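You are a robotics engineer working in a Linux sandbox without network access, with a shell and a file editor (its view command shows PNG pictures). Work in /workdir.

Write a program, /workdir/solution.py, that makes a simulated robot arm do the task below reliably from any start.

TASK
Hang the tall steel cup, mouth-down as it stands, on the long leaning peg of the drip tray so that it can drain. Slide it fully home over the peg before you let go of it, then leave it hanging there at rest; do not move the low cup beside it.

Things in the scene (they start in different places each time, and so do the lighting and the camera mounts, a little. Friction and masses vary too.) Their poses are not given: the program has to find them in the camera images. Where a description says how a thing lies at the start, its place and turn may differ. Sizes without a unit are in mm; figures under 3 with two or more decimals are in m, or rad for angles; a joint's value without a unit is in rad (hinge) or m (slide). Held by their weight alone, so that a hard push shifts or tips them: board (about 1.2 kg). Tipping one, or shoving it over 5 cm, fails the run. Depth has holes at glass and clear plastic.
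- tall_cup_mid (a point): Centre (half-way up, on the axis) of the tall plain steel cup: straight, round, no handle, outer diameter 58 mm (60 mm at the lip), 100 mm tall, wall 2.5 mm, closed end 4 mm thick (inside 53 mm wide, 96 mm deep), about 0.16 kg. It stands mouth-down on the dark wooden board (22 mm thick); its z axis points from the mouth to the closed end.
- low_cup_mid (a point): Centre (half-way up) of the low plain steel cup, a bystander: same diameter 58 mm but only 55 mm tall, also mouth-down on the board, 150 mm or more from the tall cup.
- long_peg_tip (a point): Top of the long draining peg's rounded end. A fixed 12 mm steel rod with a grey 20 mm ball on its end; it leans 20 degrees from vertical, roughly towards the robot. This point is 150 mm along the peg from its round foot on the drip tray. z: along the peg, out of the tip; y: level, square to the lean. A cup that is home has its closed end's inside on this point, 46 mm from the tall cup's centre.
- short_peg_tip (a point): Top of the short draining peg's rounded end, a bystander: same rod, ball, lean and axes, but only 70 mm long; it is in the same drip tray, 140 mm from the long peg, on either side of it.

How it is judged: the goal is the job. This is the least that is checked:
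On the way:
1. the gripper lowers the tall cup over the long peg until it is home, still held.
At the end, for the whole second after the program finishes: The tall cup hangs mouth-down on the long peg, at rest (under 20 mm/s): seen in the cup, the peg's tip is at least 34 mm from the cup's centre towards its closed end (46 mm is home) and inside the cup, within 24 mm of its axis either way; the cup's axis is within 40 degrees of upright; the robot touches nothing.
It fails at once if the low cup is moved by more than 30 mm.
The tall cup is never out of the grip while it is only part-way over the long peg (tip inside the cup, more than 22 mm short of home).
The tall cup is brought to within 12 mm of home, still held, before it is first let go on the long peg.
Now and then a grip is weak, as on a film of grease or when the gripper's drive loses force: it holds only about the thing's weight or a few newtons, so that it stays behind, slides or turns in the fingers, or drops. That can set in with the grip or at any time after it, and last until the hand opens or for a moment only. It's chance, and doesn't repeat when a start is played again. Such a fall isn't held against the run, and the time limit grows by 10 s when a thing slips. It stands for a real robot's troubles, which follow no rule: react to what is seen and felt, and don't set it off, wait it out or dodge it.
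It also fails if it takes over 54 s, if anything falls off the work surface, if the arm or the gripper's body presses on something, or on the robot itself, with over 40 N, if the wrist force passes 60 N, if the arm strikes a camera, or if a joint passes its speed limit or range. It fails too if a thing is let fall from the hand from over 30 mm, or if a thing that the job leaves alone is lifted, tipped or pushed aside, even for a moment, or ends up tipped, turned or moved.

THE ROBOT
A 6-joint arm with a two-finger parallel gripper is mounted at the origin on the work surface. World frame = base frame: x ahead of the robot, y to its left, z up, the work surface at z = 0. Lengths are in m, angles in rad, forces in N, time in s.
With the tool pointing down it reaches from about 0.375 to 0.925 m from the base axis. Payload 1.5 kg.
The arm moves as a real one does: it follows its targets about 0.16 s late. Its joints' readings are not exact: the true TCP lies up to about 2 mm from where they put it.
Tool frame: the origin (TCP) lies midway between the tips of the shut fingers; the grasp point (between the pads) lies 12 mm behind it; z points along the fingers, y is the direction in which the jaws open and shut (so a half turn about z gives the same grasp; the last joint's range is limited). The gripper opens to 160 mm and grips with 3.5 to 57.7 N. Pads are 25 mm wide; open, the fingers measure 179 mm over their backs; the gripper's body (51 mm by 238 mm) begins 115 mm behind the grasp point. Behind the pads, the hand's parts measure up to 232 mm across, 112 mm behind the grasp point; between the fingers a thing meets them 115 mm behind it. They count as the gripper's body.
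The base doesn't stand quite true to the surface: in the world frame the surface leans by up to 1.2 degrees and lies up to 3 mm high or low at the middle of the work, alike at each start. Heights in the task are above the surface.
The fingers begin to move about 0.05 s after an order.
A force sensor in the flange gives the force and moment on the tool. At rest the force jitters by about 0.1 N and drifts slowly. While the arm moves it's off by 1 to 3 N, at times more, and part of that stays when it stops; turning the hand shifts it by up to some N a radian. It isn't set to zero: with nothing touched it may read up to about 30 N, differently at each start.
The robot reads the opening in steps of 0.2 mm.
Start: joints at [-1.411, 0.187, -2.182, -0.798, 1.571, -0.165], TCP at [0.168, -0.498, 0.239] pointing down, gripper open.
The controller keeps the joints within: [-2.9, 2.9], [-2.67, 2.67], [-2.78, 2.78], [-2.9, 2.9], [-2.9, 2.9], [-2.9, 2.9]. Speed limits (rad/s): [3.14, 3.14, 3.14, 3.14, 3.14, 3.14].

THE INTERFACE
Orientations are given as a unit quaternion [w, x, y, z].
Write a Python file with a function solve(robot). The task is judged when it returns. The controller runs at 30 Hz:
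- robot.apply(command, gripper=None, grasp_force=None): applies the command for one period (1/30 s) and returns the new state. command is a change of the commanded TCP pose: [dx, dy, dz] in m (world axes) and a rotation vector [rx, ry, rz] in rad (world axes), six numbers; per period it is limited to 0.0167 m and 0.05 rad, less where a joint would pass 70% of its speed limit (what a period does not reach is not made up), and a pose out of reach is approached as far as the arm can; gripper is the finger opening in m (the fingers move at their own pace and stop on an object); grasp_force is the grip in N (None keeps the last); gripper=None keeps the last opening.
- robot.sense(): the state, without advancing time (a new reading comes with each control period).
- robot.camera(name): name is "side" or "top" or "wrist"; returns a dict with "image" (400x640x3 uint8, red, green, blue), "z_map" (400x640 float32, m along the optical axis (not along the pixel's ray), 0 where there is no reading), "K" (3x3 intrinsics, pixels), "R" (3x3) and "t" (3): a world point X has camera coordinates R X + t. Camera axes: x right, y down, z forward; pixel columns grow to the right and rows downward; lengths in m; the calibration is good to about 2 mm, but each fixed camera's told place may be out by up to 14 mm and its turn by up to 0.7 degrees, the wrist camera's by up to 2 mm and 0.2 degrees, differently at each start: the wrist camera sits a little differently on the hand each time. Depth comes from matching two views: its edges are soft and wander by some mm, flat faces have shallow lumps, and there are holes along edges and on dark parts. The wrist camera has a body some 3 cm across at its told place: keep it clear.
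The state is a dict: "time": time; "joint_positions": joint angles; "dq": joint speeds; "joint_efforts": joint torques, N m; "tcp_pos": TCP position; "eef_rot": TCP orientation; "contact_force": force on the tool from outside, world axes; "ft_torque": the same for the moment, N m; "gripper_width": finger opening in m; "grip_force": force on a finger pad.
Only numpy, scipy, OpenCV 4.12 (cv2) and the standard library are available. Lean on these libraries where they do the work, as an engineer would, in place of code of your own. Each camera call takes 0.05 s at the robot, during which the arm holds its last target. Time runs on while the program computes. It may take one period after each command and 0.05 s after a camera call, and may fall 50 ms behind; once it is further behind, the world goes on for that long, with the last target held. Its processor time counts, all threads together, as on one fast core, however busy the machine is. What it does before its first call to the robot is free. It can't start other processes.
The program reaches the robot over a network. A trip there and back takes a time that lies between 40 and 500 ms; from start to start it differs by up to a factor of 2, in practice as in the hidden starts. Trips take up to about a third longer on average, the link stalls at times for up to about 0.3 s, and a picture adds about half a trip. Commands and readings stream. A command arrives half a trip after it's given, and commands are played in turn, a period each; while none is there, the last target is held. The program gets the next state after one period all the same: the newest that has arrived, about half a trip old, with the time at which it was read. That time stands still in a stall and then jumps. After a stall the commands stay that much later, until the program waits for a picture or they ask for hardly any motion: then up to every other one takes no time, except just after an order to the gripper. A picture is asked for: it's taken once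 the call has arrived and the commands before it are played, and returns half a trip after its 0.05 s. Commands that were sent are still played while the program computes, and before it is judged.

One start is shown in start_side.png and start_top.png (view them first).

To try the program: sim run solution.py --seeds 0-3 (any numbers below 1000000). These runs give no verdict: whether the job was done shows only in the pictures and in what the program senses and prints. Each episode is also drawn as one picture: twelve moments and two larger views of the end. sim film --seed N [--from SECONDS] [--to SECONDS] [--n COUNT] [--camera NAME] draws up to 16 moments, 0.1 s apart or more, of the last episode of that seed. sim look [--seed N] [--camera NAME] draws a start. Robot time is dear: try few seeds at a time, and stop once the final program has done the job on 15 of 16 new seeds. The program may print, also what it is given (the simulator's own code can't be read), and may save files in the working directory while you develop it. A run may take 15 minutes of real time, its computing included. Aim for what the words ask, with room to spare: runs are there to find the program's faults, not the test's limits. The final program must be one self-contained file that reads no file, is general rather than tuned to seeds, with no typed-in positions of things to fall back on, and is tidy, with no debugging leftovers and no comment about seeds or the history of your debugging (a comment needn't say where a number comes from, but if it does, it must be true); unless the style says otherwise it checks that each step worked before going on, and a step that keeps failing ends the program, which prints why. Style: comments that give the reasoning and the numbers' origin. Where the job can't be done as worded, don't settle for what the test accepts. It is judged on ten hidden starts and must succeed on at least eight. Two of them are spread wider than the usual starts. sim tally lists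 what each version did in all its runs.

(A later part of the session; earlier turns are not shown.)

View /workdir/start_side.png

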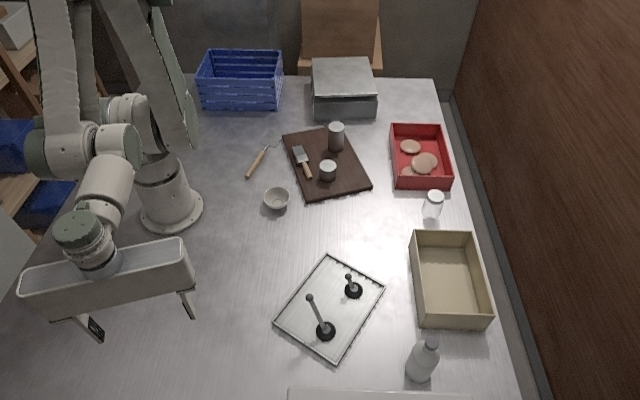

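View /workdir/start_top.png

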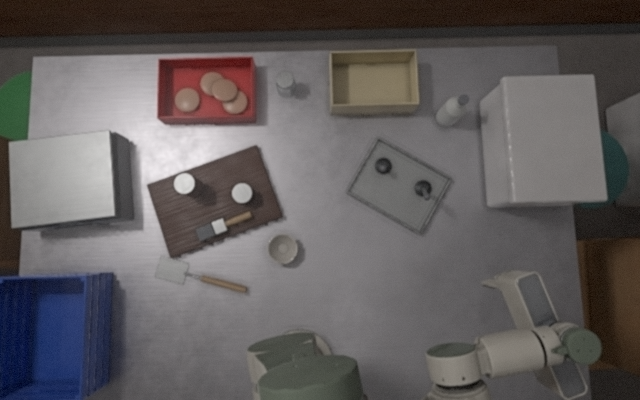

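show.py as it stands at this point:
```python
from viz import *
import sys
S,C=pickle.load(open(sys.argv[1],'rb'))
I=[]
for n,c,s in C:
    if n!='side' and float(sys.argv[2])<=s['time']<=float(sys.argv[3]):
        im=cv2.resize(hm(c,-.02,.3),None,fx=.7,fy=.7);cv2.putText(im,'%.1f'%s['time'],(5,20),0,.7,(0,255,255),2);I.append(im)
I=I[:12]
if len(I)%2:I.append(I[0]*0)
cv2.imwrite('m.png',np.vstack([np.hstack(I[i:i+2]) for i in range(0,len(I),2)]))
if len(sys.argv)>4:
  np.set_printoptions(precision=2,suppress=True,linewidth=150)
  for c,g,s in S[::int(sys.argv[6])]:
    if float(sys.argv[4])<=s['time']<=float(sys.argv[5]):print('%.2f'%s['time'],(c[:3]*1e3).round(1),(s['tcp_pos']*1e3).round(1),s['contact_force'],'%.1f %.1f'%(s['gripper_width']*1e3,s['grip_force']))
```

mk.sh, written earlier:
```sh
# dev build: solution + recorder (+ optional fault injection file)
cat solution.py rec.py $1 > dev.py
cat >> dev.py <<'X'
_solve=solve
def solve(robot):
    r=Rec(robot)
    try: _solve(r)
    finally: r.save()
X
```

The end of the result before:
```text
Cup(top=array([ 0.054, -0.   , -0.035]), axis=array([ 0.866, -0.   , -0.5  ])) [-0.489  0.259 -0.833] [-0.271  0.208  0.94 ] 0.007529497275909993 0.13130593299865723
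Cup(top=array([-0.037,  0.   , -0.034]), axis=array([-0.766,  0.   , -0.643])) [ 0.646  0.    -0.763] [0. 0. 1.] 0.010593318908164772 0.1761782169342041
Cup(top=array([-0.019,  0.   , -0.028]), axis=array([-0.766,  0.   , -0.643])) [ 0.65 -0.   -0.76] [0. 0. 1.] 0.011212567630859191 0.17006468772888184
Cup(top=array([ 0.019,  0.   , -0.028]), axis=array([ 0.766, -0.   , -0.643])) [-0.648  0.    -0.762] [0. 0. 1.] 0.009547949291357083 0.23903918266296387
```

```bash
cd /workdir; sh mk.sh i1.py; cp dev.py drop_test.py; sim run drop_test.py --seeds 0-3
```

```text
seed 0: ran (41.75 s, 0.16 s of it while the program computed)
  peaks (forces smoothed over 0.04 s; joint_speed as a share of its limit): {'wrist_N': 7.88, 'joint_speed': 0.45}
  printed:
     10.8 s  cup lifted: 57.1 mm between the pads, slid 0.8 mm
    INJECT 13.5083 [ 0.54269707 -0.03045161  0.2243919 ]
     14.0 s  the cup slipped out of the fingers
     23.2 s  cup lifted: 56.7 mm between the pads, slid 1.2 mm
     34.3 s  home (felt), -1.5 mm from where the camera puts it
     40.4 s  hanging still, 8 degrees from upright, 0.2 mm from home, ball 2 mm off its axis
    LOG /workdir/d/r214754019.pkl
seed 1: stopped at 64.00 s: out of time (64.0 s, 0.22 s of it while the program computed)
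  peaks (forces smoothed over 0.04 s; joint_speed as a share of its limit): {'wrist_N': 11.58, 'joint_speed': 0.39}
  printed:
     11.3 s  cup lifted: 57.7 mm between the pads, slid 5.0 mm
    INJECT 13.8833 [ 0.58067978 -0.04005544  0.22733877]
     14.3 s  the cup slipped out of the fingers
     26.4 s  the hand met something on the way to the cup
     44.9 s  the hand met something on the way to the cup
     58.6 s  cup lifted: 56.5 mm between the pads, slid 1.0 mm
    LOG /workdir/d/r214778273.pkl
seed 2: ran (29.28 s, 0.08 s of it while the program computed)
  peaks (forces smoothed over 0.04 s; joint_speed as a share of its limit): {'wrist_N': 3.51, 'joint_speed': 0.31}
  printed:
     11.1 s  cup lifted: 57.3 mm between the pads, slid 1.3 mm
    INJECT 13.1 [ 0.51622644 -0.03267096  0.22094735]
     13.6 s  the cup slipped out of the fingers
     27.9 s  giving up: the cup is not to be found lying or mouth-down anywhere
    LOG /workdir/d/r214740458.pkl
seed 3: ran (28.36 s, 0.07 s of it while the program computed)
  peaks (forces smoothed over 0.04 s; joint_speed as a share of its limit): {'wrist_N': 4.11, 'joint_speed': 0.22}
  printed:
     10.6 s  cup lifted: 58.7 mm between the pads, slid 0.3 mm
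    INJECT 13.1583 [ 0.6004313  -0.0313544   0.22539605]
     13.7 s  the cup slipped out of the fingers
     27.0 s  giving up: the cup is not to be found lying or mouth-down anywhere
    LOG /workdir/d/r214740008.pkl
seed 0 drawn, picture: /workdir/pics/film_23_0.png
seed 1 drawn, picture: /workdir/pics/film_23_1.png
seed 2 drawn, picture: /workdir/pics/film_23_2.png
seed 3 drawn, picture: /workdir/pics/film_23_3.png
4 run
```

```bash
cd /workdir; python3 show.py d/r214740458.pkl 12 30; cp m.png m2.png; python3 show.py d/r214740008.pkl 12 30; cp m.png m3.png; python3 show.py d/r214778273.pkl 12 50 24 27 3
```

View /workdir/m.png

View /workdir/m2.png

View /workdir/m3.png

```text
24.02 [0. 0. 0.] [ 531.3 -215.2  181.6] [-3.18  3.34  1.04] 72.0 0.0
24.11 [0. 0. 0.] [ 531.2 -215.   181.5] [-3.3   3.05  1.07] 72.0 0.0
24.22 [0. 0. 0.] [ 531.1 -214.9  181.4] [-3.38  3.25  1.26] 72.0 0.0
24.32 [ 0.  -0.  -0.1] [ 531.1 -214.8  181.3] [-3.43  2.72  1.13] 72.0 0.0
24.42 [ 0.3 -0.  -0.7] [ 531.  -214.8  181.3] [-3.35  3.14  1.31] 72.0 0.0
24.52 [ 0.5 -0.  -1.4] [ 531.1 -214.7  181.1] [-3.3   3.25  1.31] 72.0 0.0
24.60 [ 0.7 -0.  -1.9] [ 531.2 -214.6  180.1] [-3.7   3.16  1.5 ] 72.0 0.0
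24.71 [ 0.9 -0.  -2.5] [ 532.4 -214.8  177. ] [-3.71  3.56  1.63] 72.0 0.0
24.82 [ 1.1 -0.  -3. ] [ 534.4 -214.8  171.6] [-3.67  3.35  1.64] 72.0 0.0
24.92 [ 1.2 -0.  -3.3] [ 536.8 -214.8  164.9] [-3.73  3.58  1.57] 72.0 0.0
25.02 [ 1.3 -0.  -3.7] [ 539.6 -214.7  156.8] [-3.34  2.79  1.86] 72.0 0.0
25.11 [ 1.4 -0.  -3.9] [ 542.3 -214.4  147.9] [-3.11  3.28  2.25] 72.0 0.0
25.20 [ 1.4 -0.  -4. ] [ 545.5 -214.2  138.3] [-3.49  3.32  1.68] 72.0 0.0
25.30 [ 1.5 -0.  -4. ] [ 549.9 -214.5  127.5] [-3.34  3.33  1.94] 72.0 0.0
25.41 [ 1.4 -0.  -3.9] [ 554.1 -214.5  115.4] [-3.61  3.11  1.37] 72.0 0.0
25.51 [ 1.4 -0.  -3.7] [ 558.5 -214.8  104.9] [-3.23  3.52  1.09] 72.0 0.0
25.61 [ 1.3 -0.  -3.5] [ 562.9 -214.9   93.4] [-3.35  3.31  1.78] 72.0 0.0
25.69 [ 1.1 -0.  -3.1] [ 566.1 -214.8   83.6] [-3.09  3.5   1.26] 72.0 0.0
25.81 [-0.9  0.1  3.5] [ 575.1 -217.8   73.8] [-1.49  0.66  6.33] 72.0 1.3
25.91 [-1.3  0.1  5. ] [ 574.1 -214.7   60.6] [-3.53  3.61 -0.  ] 72.0 0.0
26.01 [0. 0. 0.] [ 572.8 -212.3   55. ] [-3.68  3.67 -1.88] 72.0 0.0
26.12 [0. 0. 0.] [ 573.7 -213.4   67.2] [-3.9   3.43  0.3 ] 72.0 0.0
26.21 [0. 0. 0.] [ 575.4 -215.9   78.6] [-2.39  3.26  3.01] 72.0 0.0
26.31 [0. 0. 0.] [ 573.4 -215.4   80.2] [-2.85  2.94  1.34] 72.0 0.0
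26.41 [0. 0. 0.] [ 570.8 -213.8   78.6] [-3.93  3.23  0.56] 72.0 0.0
26.52 [0. 0. 0.] [ 571.1 -214.1   78.6] [-3.16  3.07  1.38] 72.0 0.0
26.61 [0. 0. 0.] [ 570.8 -214.    78.2] [-3.54  3.03  0.83] 78.9 0.0
26.71 [ 0.1 -0.2  0.3] [ 570.8 -214.    78.2] [-3.57  2.84  1.33] 88.6 0.0
26.80 [ 0.6 -1.4  1.9] [ 570.8 -214.    78.1] [-3.53  2.78  1.43] 89.7 0.0
26.80 [ 1.  -2.5  3.3] [ 570.8 -214.    78.1] [-3.53  2.78  1.43] 89.7 0.0
```

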